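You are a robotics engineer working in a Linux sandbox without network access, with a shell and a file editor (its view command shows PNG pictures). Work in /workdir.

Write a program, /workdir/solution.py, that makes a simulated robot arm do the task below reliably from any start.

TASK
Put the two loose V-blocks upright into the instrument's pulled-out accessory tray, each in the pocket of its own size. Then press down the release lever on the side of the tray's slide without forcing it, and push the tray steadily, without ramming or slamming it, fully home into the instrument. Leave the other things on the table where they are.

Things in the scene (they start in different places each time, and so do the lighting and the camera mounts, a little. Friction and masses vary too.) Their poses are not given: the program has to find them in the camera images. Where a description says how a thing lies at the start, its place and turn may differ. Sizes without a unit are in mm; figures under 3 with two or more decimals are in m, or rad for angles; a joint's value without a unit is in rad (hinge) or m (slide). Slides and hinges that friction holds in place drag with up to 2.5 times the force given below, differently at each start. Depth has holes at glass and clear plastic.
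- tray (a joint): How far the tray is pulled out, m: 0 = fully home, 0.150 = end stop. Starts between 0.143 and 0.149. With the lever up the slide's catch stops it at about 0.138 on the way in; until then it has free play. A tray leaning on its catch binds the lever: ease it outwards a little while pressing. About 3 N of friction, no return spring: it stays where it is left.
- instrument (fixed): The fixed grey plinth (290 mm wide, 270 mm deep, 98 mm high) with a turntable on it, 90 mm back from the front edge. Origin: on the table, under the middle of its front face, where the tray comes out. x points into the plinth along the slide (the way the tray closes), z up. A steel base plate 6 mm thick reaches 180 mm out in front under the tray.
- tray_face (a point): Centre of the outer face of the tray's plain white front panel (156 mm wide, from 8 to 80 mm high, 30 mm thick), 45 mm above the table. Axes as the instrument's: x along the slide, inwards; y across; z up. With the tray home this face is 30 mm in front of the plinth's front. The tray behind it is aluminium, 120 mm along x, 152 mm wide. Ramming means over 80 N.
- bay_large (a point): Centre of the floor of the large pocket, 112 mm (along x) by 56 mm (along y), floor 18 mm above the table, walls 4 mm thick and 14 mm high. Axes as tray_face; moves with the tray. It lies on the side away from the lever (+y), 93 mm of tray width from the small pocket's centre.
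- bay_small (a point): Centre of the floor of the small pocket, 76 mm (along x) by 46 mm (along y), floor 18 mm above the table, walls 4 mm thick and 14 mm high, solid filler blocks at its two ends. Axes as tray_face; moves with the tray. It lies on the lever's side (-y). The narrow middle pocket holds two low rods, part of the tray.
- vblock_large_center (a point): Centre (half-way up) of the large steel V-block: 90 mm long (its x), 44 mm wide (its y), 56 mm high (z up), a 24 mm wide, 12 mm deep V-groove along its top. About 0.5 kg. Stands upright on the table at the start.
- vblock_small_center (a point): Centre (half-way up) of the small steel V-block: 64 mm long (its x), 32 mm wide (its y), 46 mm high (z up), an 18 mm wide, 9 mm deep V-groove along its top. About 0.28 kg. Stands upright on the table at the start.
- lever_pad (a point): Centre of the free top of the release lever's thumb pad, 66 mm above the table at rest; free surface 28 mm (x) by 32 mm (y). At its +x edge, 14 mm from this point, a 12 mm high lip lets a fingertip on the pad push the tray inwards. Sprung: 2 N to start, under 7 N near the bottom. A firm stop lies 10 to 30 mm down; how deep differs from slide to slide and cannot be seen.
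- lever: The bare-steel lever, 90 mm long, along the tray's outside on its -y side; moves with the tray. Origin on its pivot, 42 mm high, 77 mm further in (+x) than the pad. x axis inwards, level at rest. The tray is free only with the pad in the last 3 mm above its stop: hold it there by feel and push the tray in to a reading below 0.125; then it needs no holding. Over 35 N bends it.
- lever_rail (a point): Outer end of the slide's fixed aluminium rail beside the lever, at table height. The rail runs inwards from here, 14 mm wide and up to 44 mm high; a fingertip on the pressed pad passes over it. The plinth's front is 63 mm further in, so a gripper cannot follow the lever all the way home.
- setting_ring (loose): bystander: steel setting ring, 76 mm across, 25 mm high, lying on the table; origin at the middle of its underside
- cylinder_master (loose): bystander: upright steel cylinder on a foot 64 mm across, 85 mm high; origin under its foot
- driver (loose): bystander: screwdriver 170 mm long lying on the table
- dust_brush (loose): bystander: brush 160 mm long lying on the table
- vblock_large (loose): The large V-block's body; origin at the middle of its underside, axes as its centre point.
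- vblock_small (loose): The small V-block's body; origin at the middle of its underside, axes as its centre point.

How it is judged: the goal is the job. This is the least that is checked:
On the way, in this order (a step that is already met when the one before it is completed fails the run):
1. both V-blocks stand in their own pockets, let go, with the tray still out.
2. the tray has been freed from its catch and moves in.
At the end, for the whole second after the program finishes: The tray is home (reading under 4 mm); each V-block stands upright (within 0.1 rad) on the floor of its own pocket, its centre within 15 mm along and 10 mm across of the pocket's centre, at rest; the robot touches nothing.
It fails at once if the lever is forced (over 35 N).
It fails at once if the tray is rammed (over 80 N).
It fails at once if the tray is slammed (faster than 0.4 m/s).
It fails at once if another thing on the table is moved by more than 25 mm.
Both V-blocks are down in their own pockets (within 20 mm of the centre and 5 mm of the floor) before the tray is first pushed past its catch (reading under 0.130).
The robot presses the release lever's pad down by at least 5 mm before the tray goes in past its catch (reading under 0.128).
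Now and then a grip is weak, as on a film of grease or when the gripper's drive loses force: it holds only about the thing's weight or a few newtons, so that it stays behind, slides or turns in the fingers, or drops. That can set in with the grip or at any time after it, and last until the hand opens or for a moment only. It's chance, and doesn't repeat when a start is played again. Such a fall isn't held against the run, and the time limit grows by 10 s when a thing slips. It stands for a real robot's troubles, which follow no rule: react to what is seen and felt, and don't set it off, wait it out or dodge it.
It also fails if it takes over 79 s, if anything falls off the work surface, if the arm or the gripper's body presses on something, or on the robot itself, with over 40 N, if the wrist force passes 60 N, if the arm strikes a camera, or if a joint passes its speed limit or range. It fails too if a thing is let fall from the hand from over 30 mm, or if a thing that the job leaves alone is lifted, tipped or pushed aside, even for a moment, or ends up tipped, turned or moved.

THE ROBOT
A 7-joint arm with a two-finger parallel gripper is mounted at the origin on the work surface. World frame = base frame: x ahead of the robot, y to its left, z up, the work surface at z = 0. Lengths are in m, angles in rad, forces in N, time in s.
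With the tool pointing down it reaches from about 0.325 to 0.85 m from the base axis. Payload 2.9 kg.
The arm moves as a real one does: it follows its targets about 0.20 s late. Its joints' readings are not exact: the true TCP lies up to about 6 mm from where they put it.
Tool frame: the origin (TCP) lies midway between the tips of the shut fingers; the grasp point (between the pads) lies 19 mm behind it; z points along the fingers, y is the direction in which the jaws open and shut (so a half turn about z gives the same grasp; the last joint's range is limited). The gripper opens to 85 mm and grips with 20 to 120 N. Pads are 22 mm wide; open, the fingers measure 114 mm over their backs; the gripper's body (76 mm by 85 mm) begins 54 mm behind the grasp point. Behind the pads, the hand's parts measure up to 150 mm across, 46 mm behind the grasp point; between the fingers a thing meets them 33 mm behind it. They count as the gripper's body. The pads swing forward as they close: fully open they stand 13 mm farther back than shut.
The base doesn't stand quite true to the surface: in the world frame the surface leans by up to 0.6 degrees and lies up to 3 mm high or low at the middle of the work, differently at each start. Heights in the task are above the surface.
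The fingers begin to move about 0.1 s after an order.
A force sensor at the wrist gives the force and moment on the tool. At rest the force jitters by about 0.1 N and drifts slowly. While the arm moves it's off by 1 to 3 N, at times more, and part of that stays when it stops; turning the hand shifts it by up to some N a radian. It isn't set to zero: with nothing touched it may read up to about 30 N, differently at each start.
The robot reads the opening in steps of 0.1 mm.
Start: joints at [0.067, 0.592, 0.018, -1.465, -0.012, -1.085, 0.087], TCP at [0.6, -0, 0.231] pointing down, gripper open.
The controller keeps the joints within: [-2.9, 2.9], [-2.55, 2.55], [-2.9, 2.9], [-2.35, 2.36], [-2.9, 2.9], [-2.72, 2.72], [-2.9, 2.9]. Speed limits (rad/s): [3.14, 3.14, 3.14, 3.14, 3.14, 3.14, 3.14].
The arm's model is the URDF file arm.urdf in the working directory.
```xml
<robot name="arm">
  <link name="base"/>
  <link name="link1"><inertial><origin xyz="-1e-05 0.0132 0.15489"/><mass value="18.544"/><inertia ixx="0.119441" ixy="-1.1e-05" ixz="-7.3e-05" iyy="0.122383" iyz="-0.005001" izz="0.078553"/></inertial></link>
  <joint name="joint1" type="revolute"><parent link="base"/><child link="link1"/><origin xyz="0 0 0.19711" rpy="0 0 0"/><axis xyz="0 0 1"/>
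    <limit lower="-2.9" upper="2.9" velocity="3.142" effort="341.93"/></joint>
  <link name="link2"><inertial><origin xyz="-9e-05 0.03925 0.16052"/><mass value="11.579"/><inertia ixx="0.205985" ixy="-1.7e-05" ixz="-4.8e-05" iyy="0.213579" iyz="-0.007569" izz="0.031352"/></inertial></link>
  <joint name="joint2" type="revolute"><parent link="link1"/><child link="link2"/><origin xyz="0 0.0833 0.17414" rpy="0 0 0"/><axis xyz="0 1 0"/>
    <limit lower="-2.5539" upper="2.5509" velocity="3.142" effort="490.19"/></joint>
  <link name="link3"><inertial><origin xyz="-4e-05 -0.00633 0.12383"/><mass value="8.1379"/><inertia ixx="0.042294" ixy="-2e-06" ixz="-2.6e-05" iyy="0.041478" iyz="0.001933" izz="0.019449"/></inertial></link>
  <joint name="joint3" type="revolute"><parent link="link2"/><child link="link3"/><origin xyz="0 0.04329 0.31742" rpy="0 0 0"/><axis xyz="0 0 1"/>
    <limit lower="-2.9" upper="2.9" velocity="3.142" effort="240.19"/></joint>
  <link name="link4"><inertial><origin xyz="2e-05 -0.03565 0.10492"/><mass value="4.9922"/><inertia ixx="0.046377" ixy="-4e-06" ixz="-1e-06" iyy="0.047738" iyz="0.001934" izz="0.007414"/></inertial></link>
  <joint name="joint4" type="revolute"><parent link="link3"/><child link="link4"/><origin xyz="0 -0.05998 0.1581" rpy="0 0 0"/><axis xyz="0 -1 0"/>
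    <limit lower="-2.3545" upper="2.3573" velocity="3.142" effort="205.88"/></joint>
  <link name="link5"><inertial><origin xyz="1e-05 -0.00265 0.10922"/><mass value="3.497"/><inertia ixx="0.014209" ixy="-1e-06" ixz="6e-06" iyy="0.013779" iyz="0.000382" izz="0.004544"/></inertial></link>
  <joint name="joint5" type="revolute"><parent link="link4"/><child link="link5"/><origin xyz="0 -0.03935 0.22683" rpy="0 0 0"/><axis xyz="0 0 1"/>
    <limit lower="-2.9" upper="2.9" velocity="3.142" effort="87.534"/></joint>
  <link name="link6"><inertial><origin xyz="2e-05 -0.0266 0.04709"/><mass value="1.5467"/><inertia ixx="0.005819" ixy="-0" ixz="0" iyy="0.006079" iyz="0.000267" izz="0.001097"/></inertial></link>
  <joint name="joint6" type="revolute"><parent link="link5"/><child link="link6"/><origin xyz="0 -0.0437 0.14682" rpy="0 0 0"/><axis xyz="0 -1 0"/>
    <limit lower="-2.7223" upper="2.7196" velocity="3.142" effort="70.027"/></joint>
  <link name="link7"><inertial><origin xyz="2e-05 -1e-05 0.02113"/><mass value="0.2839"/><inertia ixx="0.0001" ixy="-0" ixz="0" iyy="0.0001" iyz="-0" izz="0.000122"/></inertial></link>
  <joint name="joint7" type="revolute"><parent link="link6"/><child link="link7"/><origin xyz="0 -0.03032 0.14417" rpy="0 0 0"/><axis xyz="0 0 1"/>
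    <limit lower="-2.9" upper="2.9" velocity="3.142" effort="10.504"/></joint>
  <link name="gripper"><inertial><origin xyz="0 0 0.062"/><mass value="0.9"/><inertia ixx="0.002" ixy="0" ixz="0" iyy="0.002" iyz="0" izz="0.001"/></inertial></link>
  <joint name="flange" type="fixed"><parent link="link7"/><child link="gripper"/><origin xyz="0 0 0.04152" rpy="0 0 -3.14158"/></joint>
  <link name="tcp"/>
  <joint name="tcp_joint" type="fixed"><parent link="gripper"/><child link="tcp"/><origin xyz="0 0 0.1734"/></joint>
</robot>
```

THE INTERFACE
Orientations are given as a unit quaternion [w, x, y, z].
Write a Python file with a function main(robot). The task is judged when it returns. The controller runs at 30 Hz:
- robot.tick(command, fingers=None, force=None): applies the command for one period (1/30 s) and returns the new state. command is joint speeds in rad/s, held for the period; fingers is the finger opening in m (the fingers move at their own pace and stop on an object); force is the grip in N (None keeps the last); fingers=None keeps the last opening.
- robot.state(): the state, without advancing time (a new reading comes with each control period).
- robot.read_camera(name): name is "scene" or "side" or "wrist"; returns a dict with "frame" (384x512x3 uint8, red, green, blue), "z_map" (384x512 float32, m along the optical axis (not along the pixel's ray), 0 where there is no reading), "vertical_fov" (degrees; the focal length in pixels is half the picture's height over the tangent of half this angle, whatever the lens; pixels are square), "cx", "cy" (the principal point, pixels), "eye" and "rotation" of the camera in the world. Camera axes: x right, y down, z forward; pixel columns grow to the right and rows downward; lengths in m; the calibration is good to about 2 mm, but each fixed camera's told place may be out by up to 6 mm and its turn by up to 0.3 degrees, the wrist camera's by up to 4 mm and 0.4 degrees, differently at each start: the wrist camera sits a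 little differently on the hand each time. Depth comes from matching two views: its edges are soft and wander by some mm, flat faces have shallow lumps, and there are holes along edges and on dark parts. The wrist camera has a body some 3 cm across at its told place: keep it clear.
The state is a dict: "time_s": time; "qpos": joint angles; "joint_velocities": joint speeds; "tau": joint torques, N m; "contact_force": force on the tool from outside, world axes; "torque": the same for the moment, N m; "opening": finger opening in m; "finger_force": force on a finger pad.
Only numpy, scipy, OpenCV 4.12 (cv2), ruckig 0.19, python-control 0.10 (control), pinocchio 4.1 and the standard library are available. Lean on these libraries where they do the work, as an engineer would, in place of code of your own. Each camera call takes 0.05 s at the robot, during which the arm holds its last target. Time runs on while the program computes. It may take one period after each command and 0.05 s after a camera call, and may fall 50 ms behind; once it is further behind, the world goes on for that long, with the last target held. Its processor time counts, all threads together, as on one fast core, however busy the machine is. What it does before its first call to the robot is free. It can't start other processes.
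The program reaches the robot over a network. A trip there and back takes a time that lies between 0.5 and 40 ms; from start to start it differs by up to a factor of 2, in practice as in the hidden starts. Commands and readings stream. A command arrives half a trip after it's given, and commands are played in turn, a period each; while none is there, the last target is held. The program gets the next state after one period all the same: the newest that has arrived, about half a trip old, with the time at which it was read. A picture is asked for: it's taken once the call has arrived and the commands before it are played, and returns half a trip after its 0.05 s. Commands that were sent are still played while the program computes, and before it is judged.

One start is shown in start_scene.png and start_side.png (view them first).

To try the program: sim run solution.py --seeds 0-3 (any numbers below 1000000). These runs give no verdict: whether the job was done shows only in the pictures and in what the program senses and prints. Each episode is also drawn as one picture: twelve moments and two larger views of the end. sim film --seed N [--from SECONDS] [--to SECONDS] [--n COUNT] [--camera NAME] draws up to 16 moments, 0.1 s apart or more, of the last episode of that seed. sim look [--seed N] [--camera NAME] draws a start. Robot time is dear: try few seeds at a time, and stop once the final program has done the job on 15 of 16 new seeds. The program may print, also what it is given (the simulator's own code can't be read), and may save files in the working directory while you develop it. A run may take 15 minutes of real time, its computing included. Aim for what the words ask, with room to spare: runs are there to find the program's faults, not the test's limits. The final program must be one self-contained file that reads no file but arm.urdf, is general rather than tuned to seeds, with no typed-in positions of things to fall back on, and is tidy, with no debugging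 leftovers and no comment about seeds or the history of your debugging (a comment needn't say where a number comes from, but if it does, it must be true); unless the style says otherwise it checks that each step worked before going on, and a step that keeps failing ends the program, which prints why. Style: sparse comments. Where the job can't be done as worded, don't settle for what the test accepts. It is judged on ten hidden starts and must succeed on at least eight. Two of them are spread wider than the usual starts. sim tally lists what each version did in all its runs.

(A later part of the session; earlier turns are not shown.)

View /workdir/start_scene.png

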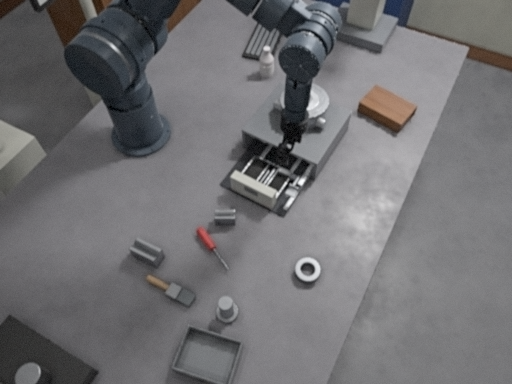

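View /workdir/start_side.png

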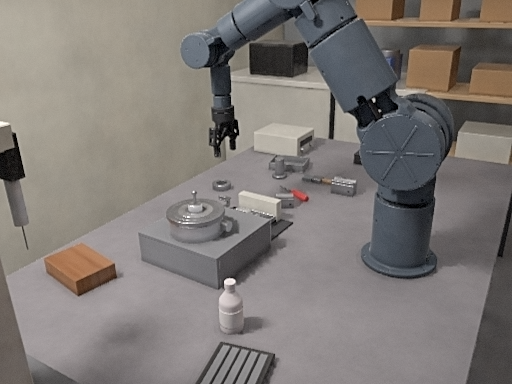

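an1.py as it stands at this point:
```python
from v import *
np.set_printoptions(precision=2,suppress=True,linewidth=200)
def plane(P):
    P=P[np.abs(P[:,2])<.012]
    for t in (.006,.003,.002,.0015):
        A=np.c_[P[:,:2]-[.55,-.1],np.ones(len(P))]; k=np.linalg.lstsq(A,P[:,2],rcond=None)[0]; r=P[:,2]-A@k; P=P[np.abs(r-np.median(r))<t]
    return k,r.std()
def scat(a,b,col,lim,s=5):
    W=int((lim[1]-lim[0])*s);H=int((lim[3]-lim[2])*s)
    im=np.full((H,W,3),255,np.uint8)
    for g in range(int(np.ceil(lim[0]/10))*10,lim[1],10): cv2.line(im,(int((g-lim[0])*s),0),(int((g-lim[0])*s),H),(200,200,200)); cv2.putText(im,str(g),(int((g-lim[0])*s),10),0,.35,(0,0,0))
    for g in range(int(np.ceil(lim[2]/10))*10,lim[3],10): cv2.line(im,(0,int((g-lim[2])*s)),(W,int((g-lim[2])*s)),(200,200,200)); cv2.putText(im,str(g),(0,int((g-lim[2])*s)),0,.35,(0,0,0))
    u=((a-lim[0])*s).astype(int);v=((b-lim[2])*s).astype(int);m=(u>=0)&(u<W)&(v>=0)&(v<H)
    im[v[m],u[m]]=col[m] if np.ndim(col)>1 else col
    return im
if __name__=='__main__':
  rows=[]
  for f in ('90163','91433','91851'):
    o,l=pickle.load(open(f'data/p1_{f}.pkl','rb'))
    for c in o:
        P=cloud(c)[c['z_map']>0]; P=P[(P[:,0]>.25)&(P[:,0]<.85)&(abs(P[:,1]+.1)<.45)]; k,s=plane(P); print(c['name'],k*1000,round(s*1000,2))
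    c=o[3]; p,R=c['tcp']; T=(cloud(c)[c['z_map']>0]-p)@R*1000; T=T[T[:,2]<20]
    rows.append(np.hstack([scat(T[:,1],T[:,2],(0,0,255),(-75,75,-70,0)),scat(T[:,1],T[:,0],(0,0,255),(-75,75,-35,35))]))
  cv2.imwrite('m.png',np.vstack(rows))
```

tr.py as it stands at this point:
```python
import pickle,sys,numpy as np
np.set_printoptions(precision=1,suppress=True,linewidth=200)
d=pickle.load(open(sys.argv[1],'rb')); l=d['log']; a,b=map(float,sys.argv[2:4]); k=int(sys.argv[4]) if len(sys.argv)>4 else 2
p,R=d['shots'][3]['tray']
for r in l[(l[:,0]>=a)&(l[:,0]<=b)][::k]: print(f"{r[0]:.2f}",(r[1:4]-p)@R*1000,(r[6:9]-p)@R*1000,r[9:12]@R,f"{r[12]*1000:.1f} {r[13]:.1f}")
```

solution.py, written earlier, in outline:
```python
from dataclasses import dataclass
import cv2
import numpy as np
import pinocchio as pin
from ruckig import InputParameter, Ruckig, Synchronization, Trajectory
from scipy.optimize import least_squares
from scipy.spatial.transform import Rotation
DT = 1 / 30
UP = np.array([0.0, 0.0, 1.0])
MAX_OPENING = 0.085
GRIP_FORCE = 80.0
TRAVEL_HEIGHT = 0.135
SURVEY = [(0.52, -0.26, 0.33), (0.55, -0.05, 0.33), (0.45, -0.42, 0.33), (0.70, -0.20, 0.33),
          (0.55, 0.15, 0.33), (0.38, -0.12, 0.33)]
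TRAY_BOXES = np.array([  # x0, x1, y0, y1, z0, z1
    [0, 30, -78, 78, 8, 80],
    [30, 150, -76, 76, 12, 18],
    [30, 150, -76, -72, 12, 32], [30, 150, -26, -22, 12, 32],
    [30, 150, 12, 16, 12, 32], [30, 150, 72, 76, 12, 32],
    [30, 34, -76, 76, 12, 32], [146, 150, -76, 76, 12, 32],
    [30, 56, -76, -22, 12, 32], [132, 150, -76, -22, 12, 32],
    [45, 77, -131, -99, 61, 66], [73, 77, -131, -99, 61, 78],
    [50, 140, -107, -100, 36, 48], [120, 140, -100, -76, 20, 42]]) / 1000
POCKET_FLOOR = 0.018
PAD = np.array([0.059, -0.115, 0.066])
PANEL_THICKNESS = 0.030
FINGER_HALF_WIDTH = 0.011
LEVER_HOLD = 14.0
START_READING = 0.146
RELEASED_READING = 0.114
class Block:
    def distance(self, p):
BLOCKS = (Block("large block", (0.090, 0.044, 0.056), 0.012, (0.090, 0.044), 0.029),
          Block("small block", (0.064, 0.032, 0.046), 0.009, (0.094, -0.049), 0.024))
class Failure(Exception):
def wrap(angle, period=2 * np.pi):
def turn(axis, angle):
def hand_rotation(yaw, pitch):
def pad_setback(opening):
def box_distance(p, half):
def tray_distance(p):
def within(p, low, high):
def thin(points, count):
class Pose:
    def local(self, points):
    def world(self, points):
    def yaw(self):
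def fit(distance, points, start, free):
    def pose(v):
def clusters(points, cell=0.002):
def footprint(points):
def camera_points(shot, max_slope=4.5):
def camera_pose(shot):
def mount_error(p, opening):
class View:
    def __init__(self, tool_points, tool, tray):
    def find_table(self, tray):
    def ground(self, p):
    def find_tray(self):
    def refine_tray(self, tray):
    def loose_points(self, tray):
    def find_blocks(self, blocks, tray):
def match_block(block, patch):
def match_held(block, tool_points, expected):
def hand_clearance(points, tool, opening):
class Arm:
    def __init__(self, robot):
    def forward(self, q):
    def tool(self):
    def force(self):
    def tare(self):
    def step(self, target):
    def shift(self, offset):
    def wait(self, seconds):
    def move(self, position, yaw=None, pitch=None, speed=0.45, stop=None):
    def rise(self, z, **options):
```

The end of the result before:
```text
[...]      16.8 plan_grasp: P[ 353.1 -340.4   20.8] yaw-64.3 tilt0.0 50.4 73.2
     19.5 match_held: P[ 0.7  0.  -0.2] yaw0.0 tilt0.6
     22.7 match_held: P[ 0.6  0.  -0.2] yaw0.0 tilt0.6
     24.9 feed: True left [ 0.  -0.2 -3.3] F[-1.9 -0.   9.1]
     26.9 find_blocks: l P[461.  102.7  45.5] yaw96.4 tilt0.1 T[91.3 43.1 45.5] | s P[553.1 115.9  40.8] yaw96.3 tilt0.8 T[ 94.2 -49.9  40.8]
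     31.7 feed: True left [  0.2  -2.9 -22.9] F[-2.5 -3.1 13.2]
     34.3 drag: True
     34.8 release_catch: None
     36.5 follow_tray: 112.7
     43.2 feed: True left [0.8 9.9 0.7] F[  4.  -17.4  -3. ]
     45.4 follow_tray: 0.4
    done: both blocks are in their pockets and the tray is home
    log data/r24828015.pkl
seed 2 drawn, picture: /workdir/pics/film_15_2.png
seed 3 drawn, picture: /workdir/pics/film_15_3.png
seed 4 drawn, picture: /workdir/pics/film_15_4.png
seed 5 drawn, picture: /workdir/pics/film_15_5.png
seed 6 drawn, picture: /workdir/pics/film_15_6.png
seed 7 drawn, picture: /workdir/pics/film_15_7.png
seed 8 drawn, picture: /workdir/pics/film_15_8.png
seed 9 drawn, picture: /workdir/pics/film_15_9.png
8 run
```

```bash
cd /workdir; grep -E "^seed .: ran|mount_error" out.txt; sed -n '/^seed 7: ran/,/^seed 8/p' out.txt | grep feed; cat > an3.py <<'E'
from an1 import scat
from solution import *
import pickle,sys
rows=[]
for f in sys.argv[1:]:
    d=pickle.load(open(f'data/r{f}.pkl','rb')); c=d['shots'][0]
    T=Pose(*c['mount']).world(camera_points(c,15))*1000; T=T[T[:,2]<20]
    m=(abs(T[:,1])>44)&(abs(T[:,1])<49)
    rows.append(np.hstack([scat(T[:,1],T[:,2],(0,0,255),(-75,75,-70,0)),scat(T[m,0],T[m,2],(0,0,255),(-35,35,-70,0))]))
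cv2.imwrite('m.png',np.vstack(rows))
E
python3 an3.py 24767979 24834737 24829729 24828015
```

View /workdir/m.png

```text
seed 2: ran (48.75 s, 0.28 s of it while the program computed)
      0.0 mount_error: [-2.9  0.   0.3]
seed 3: ran (47.02 s, 0.24 s of it while the program computed)
      0.0 mount_error: [ 0.3 -0.3 -2.1]
seed 4: ran (48.69 s, 0.18 s of it while the program computed)
      0.0 mount_error: [ 0.2 -0.2  2.7]
seed 5: ran (47.63 s, 0.12 s of it while the program computed)
      0.0 mount_error: [2.6 0.6 1.8]
seed 6: ran (45.38 s, 0.17 s of it while the program computed)
      0.0 mount_error: [-0.1  1.  -3.3]
seed 7: ran (57.11 s, 0.25 s of it while the program computed)
      0.0 mount_error: [-0.6 -1.6 -0.9]
seed 8: ran (48.84 s, 0.23 s of it while the program computed)
      0.0 mount_error: [-1.4 -2.  -0.6]
seed 9: ran (46.73 s, 0.19 s of it while the program computed)
      0.0 mount_error: [ 0.2  1.3 -1.9]
      6.8 feed: False left [  0.    0.3 -12.7] F[ 0.4 -0.6  0.1]
     12.9 feed: False left [ 0.   0.  -6.4] F[-0.4 -0.1  0.2]
     18.3 feed: False left [ -0.2   0.3 -14.2] F[0.  0.1 0.9]
     24.4 feed: False left [ 4.   0.4 -6.1] F[-0.   0.1  0.4]
     28.9 feed: False left [-0.  -0.4 -8.7] F[-0.3  0.1 -0.1]
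     33.8 feed: False left [-4.1  1.2 -8.7] F[-0.2  2.   5.6]
     38.6 feed: False left [ 0.2  1.3 -8.7] F[-0.1 -0.3 -0. ]
     43.5 feed: False left [-3.   2.6 -8.4] F[-0.1  1.9  5.7]
     48.4 feed: False left [ 0.3  2.8 -8.7] F[-0.7 -0.2  0.2]
     53.3 feed: False left [-3.3 -0.2 -8.9] F[-0.9 -0.4  6.4]
```

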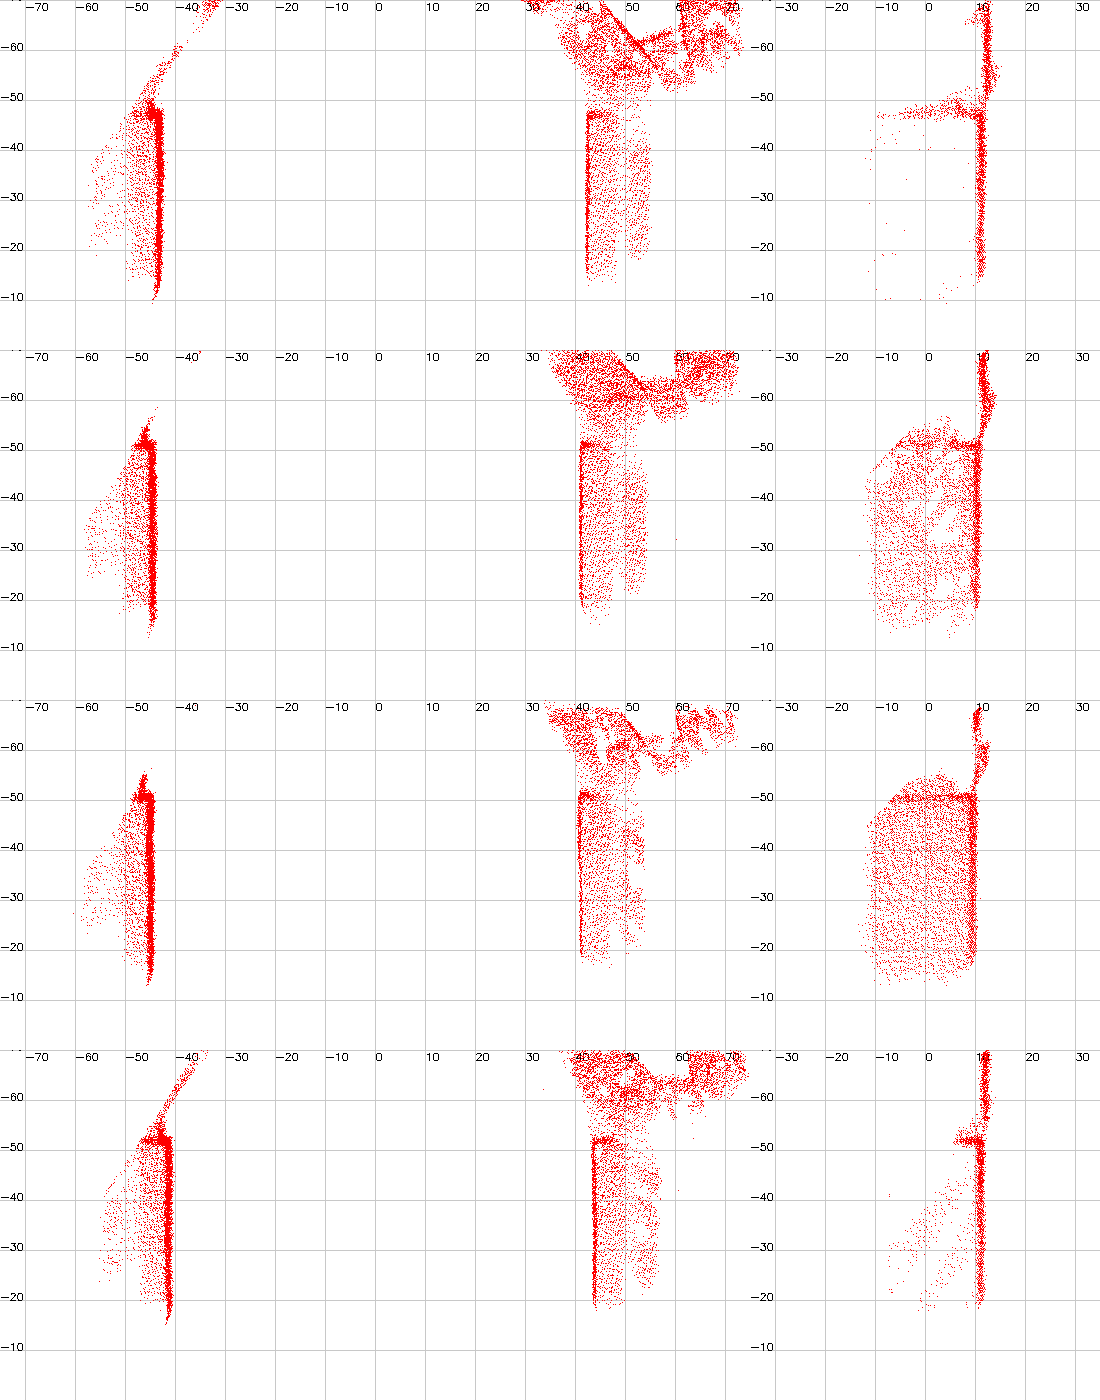

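```bash
cd /workdir; python3 - <<'E'
import pickle,numpy as np
np.set_printoptions(precision=1,suppress=True,linewidth=200)
for f in (24834737,24767979,24829729,24821524,24770701):
    d=pickle.load(open(f'data/r{f}.pkl','rb')); l=d['log']; print(f, l[0,:9]*1000, d['shots'][0]['tcp'][0]*1000)
    for i in range(10,len(l)-1):
        if np.ptp(l[i-9:i+1,1:4],axis=0).max()<1e-4 and np.abs(l[i+1,1:4]-l[i,1:4]).max()>1e-6: print(round(l[i,0],1),(l[i,6:9]-l[i,1:4])*1000,end='; ')
    print()
E
python3 tr.py data/r24834737.pkl 0 2.2 2;python3 tr.py data/r24834737.pkl 28 35 5
```

```text
24834737 [133.3 598.8   1.3 225.1   0.8   0.  598.9   1.5 225.1] [598.8   1.3 225.1]
1.9 [2. 2. 6.]; 2.1 [0.6 1.2 2.4]; 3.6 [-0.7  0.   4.7]; 3.7 [-0.4 -0.2  5.2]; 5.0 [ 3.9 -2.5  7.8]; 5.1 [ 3.2 -1.4  6.2]; 7.2 [ 3.3 -2.6  5. ]; 7.2 [ 3.2 -2.7  5. ]; 10.6 [3.3 0.4 5.9]; 10.7 [2.9 0.1 5.4]; 13.3 [ 3.7 -0.7  5.5]; 13.3 [ 3.8 -0.7  5.5]; 15.0 [ 0.9 -1.4  6.7]; 15.2 [ 1.6 -1.2  6.2]; 16.6 [ 0.4 -2.2  4.3]; 16.7 [ 0.  -1.3  2.7]; 18.7 [ 3.9 -2.   5.7]; 18.8 [ 3.8 -2.   5.7]; 22.1 [ 3.2 -1.5  6.9]; 22.2 [ 2.7 -1.5  6.8]; 24.8 [ 1.5 -1.3  5.3]; 24.8 [ 1.8 -1.3  5.4]; 26.4 [ 2.2 -1.5  6.7]; 26.6 [ 2.3 -1.3  7.2]; 28.1 [ 3.4 -5.5  7.7]; 36.2 [ 1.7 -2.7  5.1]; 36.3 [ 1.1 -2.6  4.5]; 37.9 [3.8 0.6 6.9]; 46.0 [ 1.6 -2.5  4.9]; 46.1 [ 0.9 -2.4  4.4]; 47.7 [3.7 0.3 7. ]; 
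24767979 [133.3 598.8   1.2 225.2   0.7   0.  598.9   1.4 225.2] [598.8   1.2 225.2]
2.0 [3.4 2.4 7.1]; 2.1 [2.4 2.1 3.8]; 3.6 [-0.5  0.   4.6]; 3.7 [-0.3 -0.2  5. ]; 5.3 [ 3.3 -3.3  9.6]; 5.4 [ 3.  -2.9  7.7]; 7.5 [ 2.5 -2.7  6.3]; 7.5 [ 2.2 -2.7  6.2]; 11.1 [ 2.  -0.9  4.3]; 11.2 [ 1.3 -0.8  3.2]; 13.8 [ 2.9 -0.7  5. ]; 13.8 [ 2.8 -0.7  4.9]; 15.6 [ 0.8 -0.5  7.1]; 15.7 [ 1.4 -1.   6.6]; 17.7 [ 0.9 -7.1  6.7]; 17.8 [ 1.4 -5.   6.8]; 19.8 [ 2.9 -2.1  7.2]; 19.8 [ 3.1 -2.   7.2]; 23.6 [ 1.9 -1.2  4.6]; 23.7 [ 1.  -1.1  3.1]; 26.3 [ 2.6 -1.   5.4]; 26.4 [ 2.5 -1.   5.2]; 28.0 [ 3.4 -0.3  6.4]; 28.1 [3.6 1.3 5.9]; 29.6 [ 3.  -1.5  7.3]; 38.3 [ 1.9 -2.4  5.2]; 38.4 [ 1.4 -2.3  4.6]; 
24829729 [133.3 595.1   1.  222.8   0.7   0.  595.3   1.2 223. ] [595.1   0.9 222.8]
1.8 [2.9 1.2 8.6]; 2.0 [4.4 3.5 7.1]; 3.6 [ 2.8 -1.3  7.6]; 3.7 [ 3.2 -1.6  8.2]; 5.0 [ 6.9 -3.9 10.6]; 5.1 [ 6.5 -3.2  9.3]; 7.2 [ 8.  -4.5  7.6]; 7.2 [ 7.9 -4.5  7.6]; 10.6 [7.5 1.4 8. ]; 10.7 [6.9 1.7 7.5]; 13.3 [8.3 0.  7.9]; 13.3 [8.4 0.1 7.9]; 15.0 [ 5.4 -2.3 10. ]; 15.2 [5.7 0.2 9.1]; 16.8 [ 6.8 -1.1  9.4]; 16.8 [ 4.6 -3.9  9.6]; 18.9 [ 6.6 -3.1  8.5]; 18.9 [ 6.3 -3.1  8.4]; 22.4 [ 6.7 -0.   8.5]; 22.5 [ 6.  -0.1  7.4]; 25.0 [ 7.3 -0.1  8.4]; 25.0 [ 7.2 -0.1  8.2]; 26.6 [ 6.7 -1.1  9.5]; 26.8 [ 5.9 -1.1  8.9]; 28.3 [ 7.4 -1.7 10.8]; 38.7 [ 5.9 -1.8  8.1]; 38.8 [ 5.3 -1.9  7.3]; 
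24821524 [133.3 600.    1.3 230.9   0.7   0.  600.    1.4 231. ] [600.    1.3 230.9]
1.9 [2.  1.6 3.4]; 2.0 [0.3 1.3 0.1]; 3.6 [-0.7  0.1  2. ]; 3.7 [-0.5 -0.2  1.6]; 5.2 [-0.8 -0.4 -1.3]; 5.3 [-1.4  0.1 -2.3]; 7.4 [-0.2 -1.4  0.7]; 7.4 [-0.2 -1.4  0.6]; 10.8 [ 1.7 -0.7  1.5]; 10.9 [ 1.8 -1.   1.6]; 12.7 [ 0.1 -1.4 -1.9]; 12.8 [ 0.3 -1.4 -1.7]; 14.5 [-0.4 -1.8  0.3]; 14.6 [ 0.3 -0.9  0.2]; 15.9 [-0.8  1.1  1.1]; 16.0 [0.4 0.9 1.5]; 18.0 [-0.7 -1.2  0.7]; 18.0 [-1.  -1.2  0.6]; 21.1 [ 0.3 -2.1  1.1]; 21.2 [ 0.  -1.1  0.5]; 23.5 [ 0.5 -2.4 -1.4]; 23.5 [ 0.6 -2.3 -1.5]; 25.1 [ 3.  -1.1  1.8]; 25.3 [ 2.7 -1.2  1.7]; 26.8 [ 1.1 -0.   0.7]; 35.2 [ 1.5 -2.3 -0.1]; 35.2 [ 0.6 -2.4 -0.7]; 
24770701 [133.3 600.    1.4 230.9   0.8   0.  600.1   1.5 231. ] [600.    1.4 230.9]
2.0 [3.3 2.5 4.8]; 2.2 [1.8 1.7 1.1]; 3.7 [-0.5  0.  -1.2]; 3.8 [-0.3 -0.3 -0.6]; 5.2 [-0.8 -4.9  5.4]; 5.3 [ 1.7 -2.   4.5]; 7.4 [ 0.5 -1.9  0.8]; 7.4 [ 0.5 -1.9  0.8]; 10.7 [ 0.5 -0.7  0.7]; 10.8 [ 0.3 -1.1  0.5]; 13.2 [-0.1 -1.6 -1.2]; 13.2 [-0.  -1.6 -1.2]; 14.9 [-0.9 -0.3  1.5]; 15.1 [-0.2 -0.1  0.7]; 16.8 [ 0.2 -2.8 -1. ]; 16.9 [-1.5 -3.9 -0.5]; 18.9 [-1.  -0.8  0.7]; 19.0 [-1.3 -0.8  0.6]; 22.6 [0.2 0.4 0.3]; 22.6 [-0.6 -0.6 -0.7]; 24.9 [-0.2 -1.7 -2.1]; 24.9 [-0.4 -1.7 -2.4]; 26.5 [ 3.3 -2.1  2.3]; 26.7 [ 0.7 -2.1  0.6]; 28.2 [ 1.  -0.2  0.9]; 38.4 [ 0.6 -4.4 -0.1]; 38.5 [ 0.2 -4.3 -0.7]; 
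0.13 [ 75.  -70.8 225.1] [ 75.2 -70.8 225.1] [ 0.3 -0.1 -0.1] 85.4 0.0
0.20 [ 75.2 -70.7 224.9] [ 74.9 -70.9 225.2] [-0.3 -0.1  0.1] 85.4 0.0
0.27 [ 75.7 -70.2 224.3] [ 75.  -70.9 225.2] [0.1 0.4 0.2] 85.0 0.0
0.33 [ 76.8 -69.3 223.1] [ 75.1 -72.6 225.5] [ 0.1 -0.1 -0.9] 85.0 0.0
0.40 [ 78.6 -67.7 221.1] [ 73.8 -74.5 227.6] [-0.1 -0.8  0.4] 85.0 0.0
0.47 [ 81.  -65.7 218.3] [ 73.3 -73.7 228.7] [-0.3  0.3  0.4] 85.0 0.0
0.53 [ 84.  -63.1 215. ] [ 74.9 -72.3 228.3] [-0.3 -0.3 -0.2] 85.0 0.0
0.60 [ 87.2 -60.4 211.4] [ 77.2 -71.2 228.5] [-0.4  0.3 -0.7] 85.0 0.0
0.67 [ 90.5 -57.5 207.7] [ 79.9 -70.4 229.5] [-0.3  0.2  0.1] 85.0 0.0
0.73 [ 93.8 -54.7 204. ] [ 82.9 -68.6 227.9] [-0.4  0.8  0.5] 85.0 0.0
0.80 [ 97.  -51.9 200.2] [ 86.2 -65.8 224.2] [-0.4  0.3 -1. ] 85.0 0.0
0.87 [100.3 -49.1 196.5] [ 89.7 -63.  220.2] [-0.2  0.6 -0.5] 85.0 0.0
0.93 [103.6 -46.3 192.8] [ 93.2 -60.1 216. ] [-0.8 -0.1  0.2] 85.0 0.0
1.00 [106.9 -43.4 189.1] [ 96.7 -57.3 212.1] [-0.7  0.2  0.1] 85.0 0.0
1.07 [110.2 -40.6 185.4] [100.2 -54.6 208.3] [-0.9  0.2  0. ] 85.0 0.0
1.13 [113.5 -37.8 181.7] [103.7 -51.9 204.5] [ 0.1 -0.5 -0. ] 85.0 0.0
1.20 [116.6 -35.1 178.2] [107.2 -49.1 200.7] [-0.3 -0.7  0.1] 85.0 0.0
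1.27 [119.3 -32.8 175.2] [110.7 -46.3 196.9] [ 0.  -0.8  0.1] 85.0 0.0
1.33 [121.3 -31.1 172.8] [114.1 -43.6 193.1] [-0.5  0.6  0.1] 85.0 0.0
1.40 [122.7 -29.9 171.2] [117.2 -41.1 189.6] [-0.4 -0.1 -0.8] 85.0 0.0
1.47 [123.5 -29.2 170.4] [119.9 -38.9 186.5] [ 0.4 -0.2  0.1] 85.0 0.0
1.53 [123.8 -28.9 170. ] [122.  -37.2 184.1] [-0.9  0.   0.5] 85.0 0.0
1.60 [123.8 -28.9 170. ] [123.4 -36.1 182.4] [-0.9  0.3 -0.1] 85.0 0.0
1.67 [123.8 -28.9 170. ] [124.3 -35.4 181.5] [-0.3  0.6  0.2] 85.0 0.0
1.73 [123.8 -28.9 170. ] [123.8 -35.1 181.1] [-0.7 -0.1  1. ] 85.0 0.0
1.80 [123.8 -28.9 170. ] [122.8 -34.  180. ] [-1.6 -0.2  0.6] 85.0 0.0
1.87 [123.8 -28.9 170. ] [124.1 -32.2 178.2] [-0.7  0.4  0.2] 85.0 0.0
1.93 [123.8 -28.9 170. ] [126.  -30.7 176. ] [ 0.8 -0.1 -0.6] 85.0 0.0
2.12 [123.4 -28.9 170.2] [124.6 -29.3 172.4] [-0.4  0.1 -0.5] 85.0 0.0
2.19 [120.6 -28.9 171.6] [124.  -29.8 173.4] [-0.3 -0.  -0.2] 85.0 0.0
28.02 [  54.7 -115.2   87. ] [  50.3 -119.    94.5] [ 0.2 -0.2  2.8] 0.0 0.0
28.19 [  55.2 -114.6   84.5] [  51.2 -119.1   94.7] [ 0.2  0.5 -0. ] 0.0 0.0
28.36 [  56.  -113.5   79.5] [  53.3 -118.8   93.3] [ 0.1 -0.3  0.4] 0.0 0.0
28.52 [  56.2 -112.7   74.5] [  54.6 -116.4   86.9] [0.3 0.3 0. ] 0.0 0.0
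28.69 [  56.2 -112.4   70.6] [  55.1 -115.6   81.7] [-0.1  0.3 -0.2] 0.0 0.0
28.86 [  56.1 -112.3   69. ] [  55.1 -115.2   77.7] [ 0.1  0.3 -0.1] 0.0 0.0
29.02 [  55.8 -112.3   67.7] [  54.9 -115.3   76. ] [ 0.1  0.1 -0.1] 0.0 0.0
29.19 [  55.5 -112.3   66.4] [  54.7 -115.2   74.7] [0.3 0.1 0. ] 0.0 0.0
29.36 [  55.3 -112.3   65.1] [  54.4 -114.9   73.1] [0.1 0.1 0.2] 0.0 0.0
29.52 [  55.  -112.3   63.8] [  54.2 -114.7   71.7] [ 0.3 -0.1  0. ] 0.0 0.0
29.69 [  54.8 -112.3   62.5] [  53.9 -114.6   70.5] [0.1 0.2 1.6] 0.0 0.8
29.86 [  54.5 -112.3   61.2] [  53.5 -114.6   69.1] [-0.2 -0.2  1.8] 0.0 0.9
30.02 [  54.2 -112.3   59.9] [  53.1 -114.6   67.7] [-0.7 -1.   2.1] -0.0 1.1
30.19 [  53.9 -112.4   58.6] [  52.7 -114.6   66.4] [-1.  -1.5  2.6] -0.0 1.3
30.36 [  53.6 -112.4   57.3] [  52.4 -114.5   65.1] [-1.7 -2.2  2.7] -0.0 1.4
30.52 [  53.3 -112.5   56. ] [  52.2 -114.3   63.6] [-1.4 -2.3  3. ] -0.0 1.5
30.69 [  52.9 -112.6   54.7] [  52.  -114.2   62.2] [-1.3 -2.   2.9] -0.0 1.6
30.86 [  52.6 -112.6   53.4] [  51.8 -114.4   61.1] [-1.5  0.7  3.3] 0.0 1.7
31.02 [  52.3 -112.6   52.1] [  51.6 -114.5   59.8] [-1.2  2.   3.2] 0.0 1.7
31.19 [  52.  -112.5   50.8] [  51.4 -114.6   58.6] [-1.   3.2  3.2] 0.0 1.7
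31.36 [  51.7 -112.4   49.5] [  51.2 -115.2   57.5] [-0.3  3.   3.4] 0.0 1.7
31.52 [  51.4 -112.3   48.2] [  51.  -115.4   56.3] [0.3 2.9 3.3] 0.0 1.7
31.69 [  51.1 -112.2   46.9] [  50.8 -115.6   55.1] [0.9 2.8 3.7] 0.0 1.7
31.86 [  50.9 -112.1   45.6] [  50.5 -115.8   53.9] [1.4 2.5 3.7] 0.0 1.7
32.02 [  50.6 -112.    44.3] [  50.2 -116.    52.7] [1.6 2.  4. ] 0.0 1.7
32.19 [  50.4 -112.    43. ] [  49.9 -116.1   51.5] [2.  1.6 4.1] 0.0 1.7
32.36 [  50.2 -111.9   41.7] [  49.7 -116.2   50.3] [2.  1.4 4.2] -0.0 1.8
32.52 [  50.  -111.9   40.3] [  49.4 -116.3   49. ] [2.2 1.2 4.2] -0.0 1.8
32.69 [  49.7 -111.8   39. ] [  49.2 -116.3   47.7] [2.1 0.8 4.6] -0.0 1.9
32.86 [  49.5 -111.8   37.7] [  48.9 -116.3   46.4] [2.  0.5 4.7] -0.0 1.9
33.02 [  49.3 -111.8   36.4] [  48.7 -116.4   45.1] [2.2 0.5 5. ] -0.0 2.0
33.19 [  49.1 -111.8   35.1] [  48.5 -116.4   43.8] [2.  0.4 5. ] -0.0 2.0
33.36 [  48.8 -111.8   33.8] [  48.2 -116.4   42.6] [2.1 0.1 5.2] -0.0 2.1
33.52 [  48.6 -111.8   32.4] [  48.  -116.5   41.3] [2.  0.3 5.4] -0.0 2.2
33.69 [  48.4 -111.7   31.1] [  47.8 -116.5   40. ] [1.9 0.4 5.6] -0.0 2.2
33.86 [  48.2 -111.9   32.1] [  47.6 -116.5   38.7] [1.9 0.4 5.9] -0.0 2.3
34.02 [  47.5 -113.2   44.1] [  47.5 -116.5   38.6] [1.9 0.3 5.9] -0.0 2.3
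34.19 [  46.7 -114.7   57.5] [  47.1 -115.7   39.8] [-0.3 -4.   4.6] -0.0 2.4
34.36 [  45.9 -116.1   70.5] [  46.4 -113.6   54.9] [-0.1  1.3  3. ] 0.0 1.4
34.52 [  45.7 -116.5   74. ] [  46.9 -118.2   73.3] [-0.5 -0.3  0.6] -0.0 0.0
34.69 [  45.7 -116.5   80.2] [  46.5 -119.2   79.9] [0.3 0.1 0.2] 0.0 0.0
34.86 [  45.7 -116.5  108.6] [  44.7 -117.    84.7] [ 0.3  0.2 -1.7] 0.0 0.0
```

```bash
cd /workdir; python3 tr.py data/r24821524.pkl 11 13 2; echo; python3 tr.py data/r24829729.pkl 18.6 25 3;  sed -n '/^seed 6: ran/,/^seed 7/p' out.txt | grep refine; python3 - <<'E'
import pickle
from solution import *
for f in (24821524,24770701,24765494):
  d=pickle.load(open(f'data/r{f}.pkl','rb'))
  for c in d['shots'][1:]:
    if c['tray'] is None: continue
    m=Pose(*c['mount']); told=camera_pose(c); R=told.R@m.R.T; tool=Pose(told.p-R@m.p,R); tray=Pose(*c['tray'])
    try: v=View(m.world(camera_points(c))-c['err'],tool,tray)
    except Failure: continue
    l=tray.local(v.points); fl=l[within(l,[.07,-.06,.01],[.12,-.035,.026]),2]; pn=l[within(l,[.005,-.06,.07],[.025,.06,.09]),2]
    print(f,round(c['t'],1),np.round(v.plane*1000,1),round(v.ground(tray.world([.07,-.02,0]))*1000,1),len(fl) and round(np.median(fl)*1000,1),len(pn) and round(np.median(pn)*1000,1))
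E
```

```text
11.00 [90.1 44.  78.9] [88.9 42.1 81.8] [ 0.1 -0.4 -4.9] 42.9 83.2
11.07 [90.  44.  76.6] [88.7 42.  81.8] [ 0.2 -0.2 -4.9] 42.9 83.2
11.13 [90.  44.  75.2] [88.7 41.9 81.1] [ 0.  -0.8 -4.4] 42.9 83.1
11.20 [89.9 44.  75.1] [88.9 42.5 79.2] [ 0.2 -1.  -4.9] 42.9 79.5
11.27 [89.9 44.  75.1] [88.8 43.2 77.3] [-0.1 -0.5 -4.1] 43.3 45.7
11.33 [89.9 44.  75.1] [88.7 43.9 75.8] [ 0.2 -0.  -5.5] 42.6 88.0
11.40 [90.1 44.  73.6] [88.7 44.2 75.3] [0.  0.  0.9] 42.6 88.0
11.47 [90.3 44.  71.6] [88.7 44.2 75.1] [0.1 0.2 1.3] 42.6 88.0
11.53 [90.4 43.9 69.6] [88.8 44.  74.6] [ 0.1 -0.2  1.6] 42.6 88.0
11.60 [90.6 44.  67.6] [89.  43.8 73.4] [-0.  -0.1  1.3] 42.6 88.0
11.67 [90.7 44.  65.6] [89.2 43.9 71.6] [-0.1 -0.4  1.3] 42.6 88.0
11.73 [90.8 44.  63.6] [89.4 44.  69.5] [ 0.3 -0.1  1. ] 42.6 88.0
11.80 [90.9 44.  61.6] [89.5 44.  67.4] [ 0.  -0.2  1.2] 42.6 88.0
11.87 [90.9 44.  59.6] [89.6 44.  65.3] [ 0.1 -0.3  1. ] 42.6 88.0
11.93 [91.  44.  57.6] [89.8 43.9 63.4] [-0.1 -0.1  1.2] 42.6 88.0
12.00 [91.  44.  55.6] [89.9 43.7 61.5] [-0.1  0.3  1.1] 42.6 88.0
12.07 [91.  44.1 53.6] [89.9 43.6 59.6] [-0.1  0.3  1.1] 42.6 88.0
12.13 [91.  44.1 51.6] [90.  43.4 57.6] [-0.  -0.1  1.1] 42.6 88.0
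12.20 [91.  44.2 50.1] [90.1 43.3 55.7] [ 0.1 -0.   1.2] 42.6 88.0
12.27 [91.  44.3 49.6] [90.1 43.1 53.8] [-0.1  0.   1. ] 42.6 88.0
12.33 [90.9 44.4 49.1] [90.1 43.2 52. ] [-2.  -0.6  9.2] 42.6 88.9
12.40 [90.9 44.4 52.8] [90.  43.1 51.9] [ 1.8  4.  29.4] 42.6 91.6
12.47 [90.9 44.4 52.8] [90.  43.1 51.9] [ 4.4  4.  35.6] 42.6 92.2
12.53 [90.9 44.4 52.8] [90.  43.5 51.3] [ 0.2 -0.2  6.8] 46.1 0.0
12.60 [90.9 44.4 52.8] [89.9 44.  50.9] [-0.5 -0.   6. ] 55.8 0.0
12.67 [90.9 44.4 52.8] [90.1 43.4 51.5] [ 0.1 -0.4  6.7] 59.9 0.0
12.73 [90.9 44.4 52.8] [89.6 44.2 51. ] [-0.3  0.6  5.7] 60.0 0.0
12.80 [90.9 44.4 53.2] [89.6 43.8 51.4] [-0.  -0.3  6.7] 60.0 0.0
12.87 [90.9 44.4 56. ] [90.  44.3 51.2] [0.3 0.6 6. ] 60.0 0.0
12.93 [90.9 44.4 63.3] [90.2 44.2 51.3] [ 0.2 -0.2  6.4] 60.0 0.0
13.00 [90.9 44.4 75.6] [90.3 44.8 51.9] [ 0.2 -0.3  5.1] 60.0 0.0

18.62 [-133.2   48.1   21.6] [-136.9   41.6   30.9] [-0.2 -0.4  0.1] 50.2 0.0
18.72 [-133.2   48.1   21.6] [-136.9   41.8   29.7] [-0.3 -0.2 -0. ] 41.8 0.0
18.82 [-133.2   48.1   21.6] [-137.2   41.2   30.4] [-1.7 -4.1 -1.3] 30.1 81.8
18.92 [-133.2   48.1   21.7] [-136.8   42.1   30. ] [ 0.2 -0.3  6.1] 30.1 83.2
19.02 [-133.2   48.1   24.6] [-136.7   42.5   30. ] [-0.2 -1.1  4.5] 30.1 82.8
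19.12 [-133.2   48.1   30.9] [-136.7   42.7   30. ] [-0.7 -1.5  7. ] 30.1 83.0
19.22 [-133.2   48.1   33.6] [-136.4   43.1   30. ] [-1.  -1.3  6.6] 30.1 83.1
19.32 [-133.2   48.1   33.6] [-136.    43.6   30.1] [-1.3 -1.9  3.2] 30.1 82.9
19.42 [-133.2   48.1   33.6] [-134.2   47.    30.8] [ 0.7  1.1 -2.6] 30.1 82.0
19.57 [-133.2   48.1   34. ] [-136.    43.2   37. ] [-0.3 -0.6 -2.5] 30.1 82.0
19.67 [-133.2   48.1   39.8] [-136.6   42.1   39.6] [ 0.  -0.3 -1.8] 30.1 82.0
19.77 [-133.2   48.1   56.6] [-136.3   42.6   42. ] [-0.3 -0.1 -3. ] 30.1 82.0
19.87 [-133.2   48.1   81.3] [-135.9   43.7   49.8] [ 0.2 -0.1 -3.6] 30.1 82.0
19.97 [-133.2   48.1  106.1] [-136.3   43.6   67.6] [-0.3  0.1 -2.1] 31.5 20.7
20.07 [-133.2   48.1  123. ] [-137.1   42.4   92. ] [ 0.8 -0.1 -1.3] 29.9 86.0
20.17 [-133.2   48.1  128.8] [-137.8   41.5  115.5] [-0.1  0.1 -1.5] 29.9 86.1
20.27 [-133.2   48.1  129.2] [-138.    40.7  131.5] [-0.3 -0.4 -0.1] 29.9 86.2
20.37 [-132.2   47.7  129.2] [-137.3   41.2  136.8] [-0.5 -0.5 -1.2] 29.9 86.2
20.47 [-125.9   45.   129.2] [-136.    42.7  136.5] [ 0.2  0.6 -3.3] 29.9 86.2
20.57 [-110.8   38.5  129.2] [-134.4   41.7  138.3] [-1.1  0.3 -2. ] 29.9 86.2
20.67 [-86.9  28.1 129.2] [-126.9   37.6  140.8] [-1.   0.3 -2.5] 29.9 86.2
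20.77 [-57.1  15.3 129.2] [-111.5   29.5  143.5] [-1.1  0.5 -1.6] 29.9 86.2
20.87 [-26.3   2.1 129.2] [-87.5  19.1 143.5] [ 0.2  0.1 -1.8] 29.9 86.2
20.97 [  4.5 -11.2 129.2] [-58.4   6.6 143.1] [-1.3  0.  -1.9] 29.9 86.2
21.07 [ 35.  -24.3 129.2] [-27.5  -6.6 142.8] [ 1.1  1.  -2.1] 29.9 86.2
21.17 [ 61.9 -35.9 129.2] [  3.7 -19.8 142.7] [-0.1 -0.6 -1.9] 29.9 86.2
21.27 [ 80.6 -44.  129.2] [ 34.1 -32.5 142.5] [ 0.2 -0.5 -1.7] 29.9 86.2
21.37 [ 90.2 -48.1 129.2] [ 60.5 -43.  141.9] [ 2.1  1.  -2.5] 29.9 86.2
21.47 [ 92.6 -49.1 129.2] [ 79.2 -50.1 141.3] [ 1.  -0.2 -2.4] 29.9 86.2
21.57 [ 92.6 -49.2 129.2] [ 89.2 -53.9 141. ] [ 1.1 -0.1 -2.1] 29.9 86.2
21.67 [ 92.6 -49.2 126.1] [ 92.6 -55.4 141.4] [ 1.1 -0.1 -2.2] 29.9 86.2
21.77 [ 92.6 -49.2 114.1] [ 91.9 -55.5 141.2] [ 0.1 -0.  -1.8] 29.9 86.2
21.87 [ 92.6 -49.2  97.3] [ 92.3 -54.4 137.1] [ 0.1  2.1 -0.7] 29.9 86.2
21.97 [ 92.6 -49.2  83.9] [ 94.4 -59.3 125.5] [-0.4 -1.5 -1.4] 29.9 86.2
22.07 [ 92.6 -49.2  79.4] [ 96.4 -57.  106.8] [ 0.8 -1.1 -3.7] 29.9 86.2
22.17 [ 92.6 -49.2  79.2] [ 94.2 -53.9  92.8] [-0.1  0.4 -3.6] 29.9 86.2
22.27 [ 92.6 -49.2  79.2] [ 92.7 -54.5  88.5] [ 0.5  0.1 -3. ] 29.9 86.2
22.37 [ 92.6 -49.2  79.2] [ 92.  -56.   88.3] [ 0.4 -0.7 -1.9] 29.9 86.2
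22.52 [ 92.6 -49.2  78.9] [ 92.  -55.1  86.4] [ 0.6 -0.2 -2.3] 29.9 86.2
22.62 [ 92.4 -49.2  77. ] [ 91.8 -54.9  85.7] [ 0.4 -0.2 -2.2] 29.9 86.2
22.72 [ 92.4 -49.2  76.8] [ 91.7 -55.1  84.9] [ 0.4 -0.2 -2.1] 29.9 86.2
22.82 [ 92.4 -49.2  76.8] [ 91.6 -55.   84. ] [ 0.1 -0.  -2.2] 29.9 86.2
22.92 [ 92.5 -48.6  74.3] [ 91.5 -54.8  83.3] [0.1 0.1 0.2] 29.9 86.2
23.02 [ 92.6 -48.   71.3] [ 91.5 -54.7  82.3] [ 0.4  0.  -0. ] 29.9 86.2
23.12 [ 92.7 -47.4  68.3] [ 91.7 -54.6  80.9] [0.3 0.  0.2] 29.9 86.2
23.22 [ 92.7 -46.8  65.3] [ 91.9 -54.7  79.4] [0.2 0.  0.2] 29.9 86.2
23.32 [ 92.8 -46.2  62.3] [ 92.1 -54.8  78. ] [-0.1  0.1 -0.2] 29.9 86.2
23.42 [ 92.8 -45.6  59.3] [ 92.2 -55.   76.6] [0.2 0.1 0.1] 29.9 86.2
23.52 [ 92.7 -45.   56.3] [ 92.3 -55.1  75.2] [ 0.  0. -0.] 29.9 86.2
23.62 [ 92.7 -44.4  53.3] [ 92.3 -55.4  73.7] [0.3 0.  0.6] 29.9 86.2
23.72 [ 92.6 -43.8  51.5] [ 92.2 -54.3  69.3] [0.2 0.1 0.1] 29.9 86.2
23.82 [ 92.6 -43.2  50.8] [ 92.2 -52.1  63.9] [-0.2 -0.5 -0.4] 29.9 86.2
23.92 [ 92.7 -42.7  50.1] [ 92.  -50.8  60.7] [ 0.   0.2 -0.3] 29.9 86.2
24.02 [ 92.7 -42.4  49.4] [ 91.9 -50.4  59.8] [-0.1  0.   0.1] 29.9 86.2
24.12 [ 92.8 -42.1  48.7] [ 92.  -50.1  58.9] [-0.1 -0.1 -0. ] 29.9 86.2
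24.22 [ 92.9 -42.   48. ] [ 92.1 -49.7  58.1] [0.1 0.  0.1] 29.9 86.2
24.32 [ 92.9 -41.9  47.3] [ 92.2 -49.5  57.4] [0.1 0.  0.1] 29.9 86.2
24.42 [ 93.  -41.9  46.6] [ 92.2 -49.4  56.8] [ 0.3  0.  -0. ] 29.9 86.2
24.52 [ 93.  -41.8  45.9] [ 92.3 -49.4  56.3] [ 0.1 -0.1  0.2] 29.9 86.2
24.62 [ 93.  -41.8  45.2] [ 92.3 -49.4  55.8] [ 0.2 -0.3  0.1] 29.9 86.2
24.72 [ 93.  -41.7  44.8] [ 92.3 -49.5  55.3] [ 0.2 -0.1 -0. ] 29.9 86.2
24.82 [ 93.  -41.7  44.8] [ 92.3 -49.2  54.2] [0.  0.3 2.6] 33.5 0.0
24.92 [ 93.  -41.7  44.8] [ 92.2 -49.1  53.5] [ 0.1 -0.1  2.6] 47.2 0.0
      0.0 refine_tray: P[483.6 -58.7   0. ] yaw86.7 tilt0.0
      1.9 refine_tray: P[485.1 -58.3   0. ] yaw87.0 tilt0.0
     14.5 refine_tray: P[484.7 -58.6   0. ] yaw86.8 tilt0.0
     25.1 refine_tray: P[484.4 -58.6   0. ] yaw86.8 tilt0.0
24821524 1.9 [2.1 2.2 3.3] 4.4 18.0 80.2
24821524 3.6 [ 0.3 -1.7  3.9] 4.0 18.5 80.0
24821524 5.2 [-0.6 -5.3  3.8] 3.4 0 0
24821524 8.0 [-0.  -4.9  3.3] 3.2 0 0
24821524 10.8 [2.  2.2 3.4] 4.4 17.9 80.1
24821524 14.5 [2.1 2.2 3.2] 4.3 17.9 80.1
24821524 15.9 [0.8 0.3 3.6] 4.0 0 80.0
24821524 18.6 [ 0.7 -0.3  3.3] 3.7 0 0
24821524 21.1 [1.9 1.7 3.1] 4.1 0 80.2
24821524 25.1 [2.2 1.8 3.2] 4.4 0 80.1
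24821524 35.1 [2.  2.4 3.4] 4.5 19.0 0
24821524 44.0 [2.1 2.8 3.3] 4.5 12.1 0
24770701 2.0 [ 5.5  4.8 -0.1] 3.3 17.9 79.9
24770701 3.7 [3.6 1.3 0. ] 2.2 17.9 79.9
24770701 5.2 [ 4.4  4.2 -0.2] 2.5 0 79.8
24770701 7.9 [ 4.3  3.8 -0.8] 1.9 0 0
24770701 10.7 [ 4.8  4.7 -0.4] 2.5 18.1 80.0
24770701 14.9 [ 5.5  5.3 -0.3] 3.1 17.9 80.0
24770701 16.8 [ 6.8 -0.4 -2.6] 1.5 0 0
24770701 19.5 [ 6.3 -0.5 -2.9] 0.9 0 0
24770701 22.6 [ 5.   4.7 -0.3] 2.8 18.0 79.9
24770701 26.5 [ 5.5  5.  -0.2] 3.2 0 79.9
24770701 38.4 [ 5.3  5.1 -0.1] 3.2 20.1 0
24770701 47.4 [ 5.4  5.1 -0.2] 3.4 12.3 0
24765494 1.9 [ 20.    2.2 -11.6] 0.8 17.9 80.1
24765494 3.5 [ 18.1  -0.7 -10.4] 0.8 18.1 80.2
24765494 5.3 [14.9  2.5 -8.5] 0.7 0 80.1
24765494 8.0 [15.1  2.4 -8.8] 0.5 0 0
24765494 11.0 [ 19.6   2.2 -11.2] 1.0 18.0 80.2
24765494 15.2 [ 20.1   2.7 -11.8] 0.6 17.9 80.2
24765494 16.8 [ 18.4  -2.2 -10.9] 0.6 0 0
24765494 19.5 [ 18.6  -2.4 -11.3] 0.3 0 0
24765494 22.2 [ 19.7   1.5 -11.9] 0.3 18.1 80.1
24765494 26.2 [ 20.1   1.8 -11.7] 0.7 18.6 80.1
24765494 36.6 [ 19.9   2.2 -11.5] 0.8 19.2 0
24765494 45.7 [ 19.9   2.6 -11.6] 0.8 12.2 0
```

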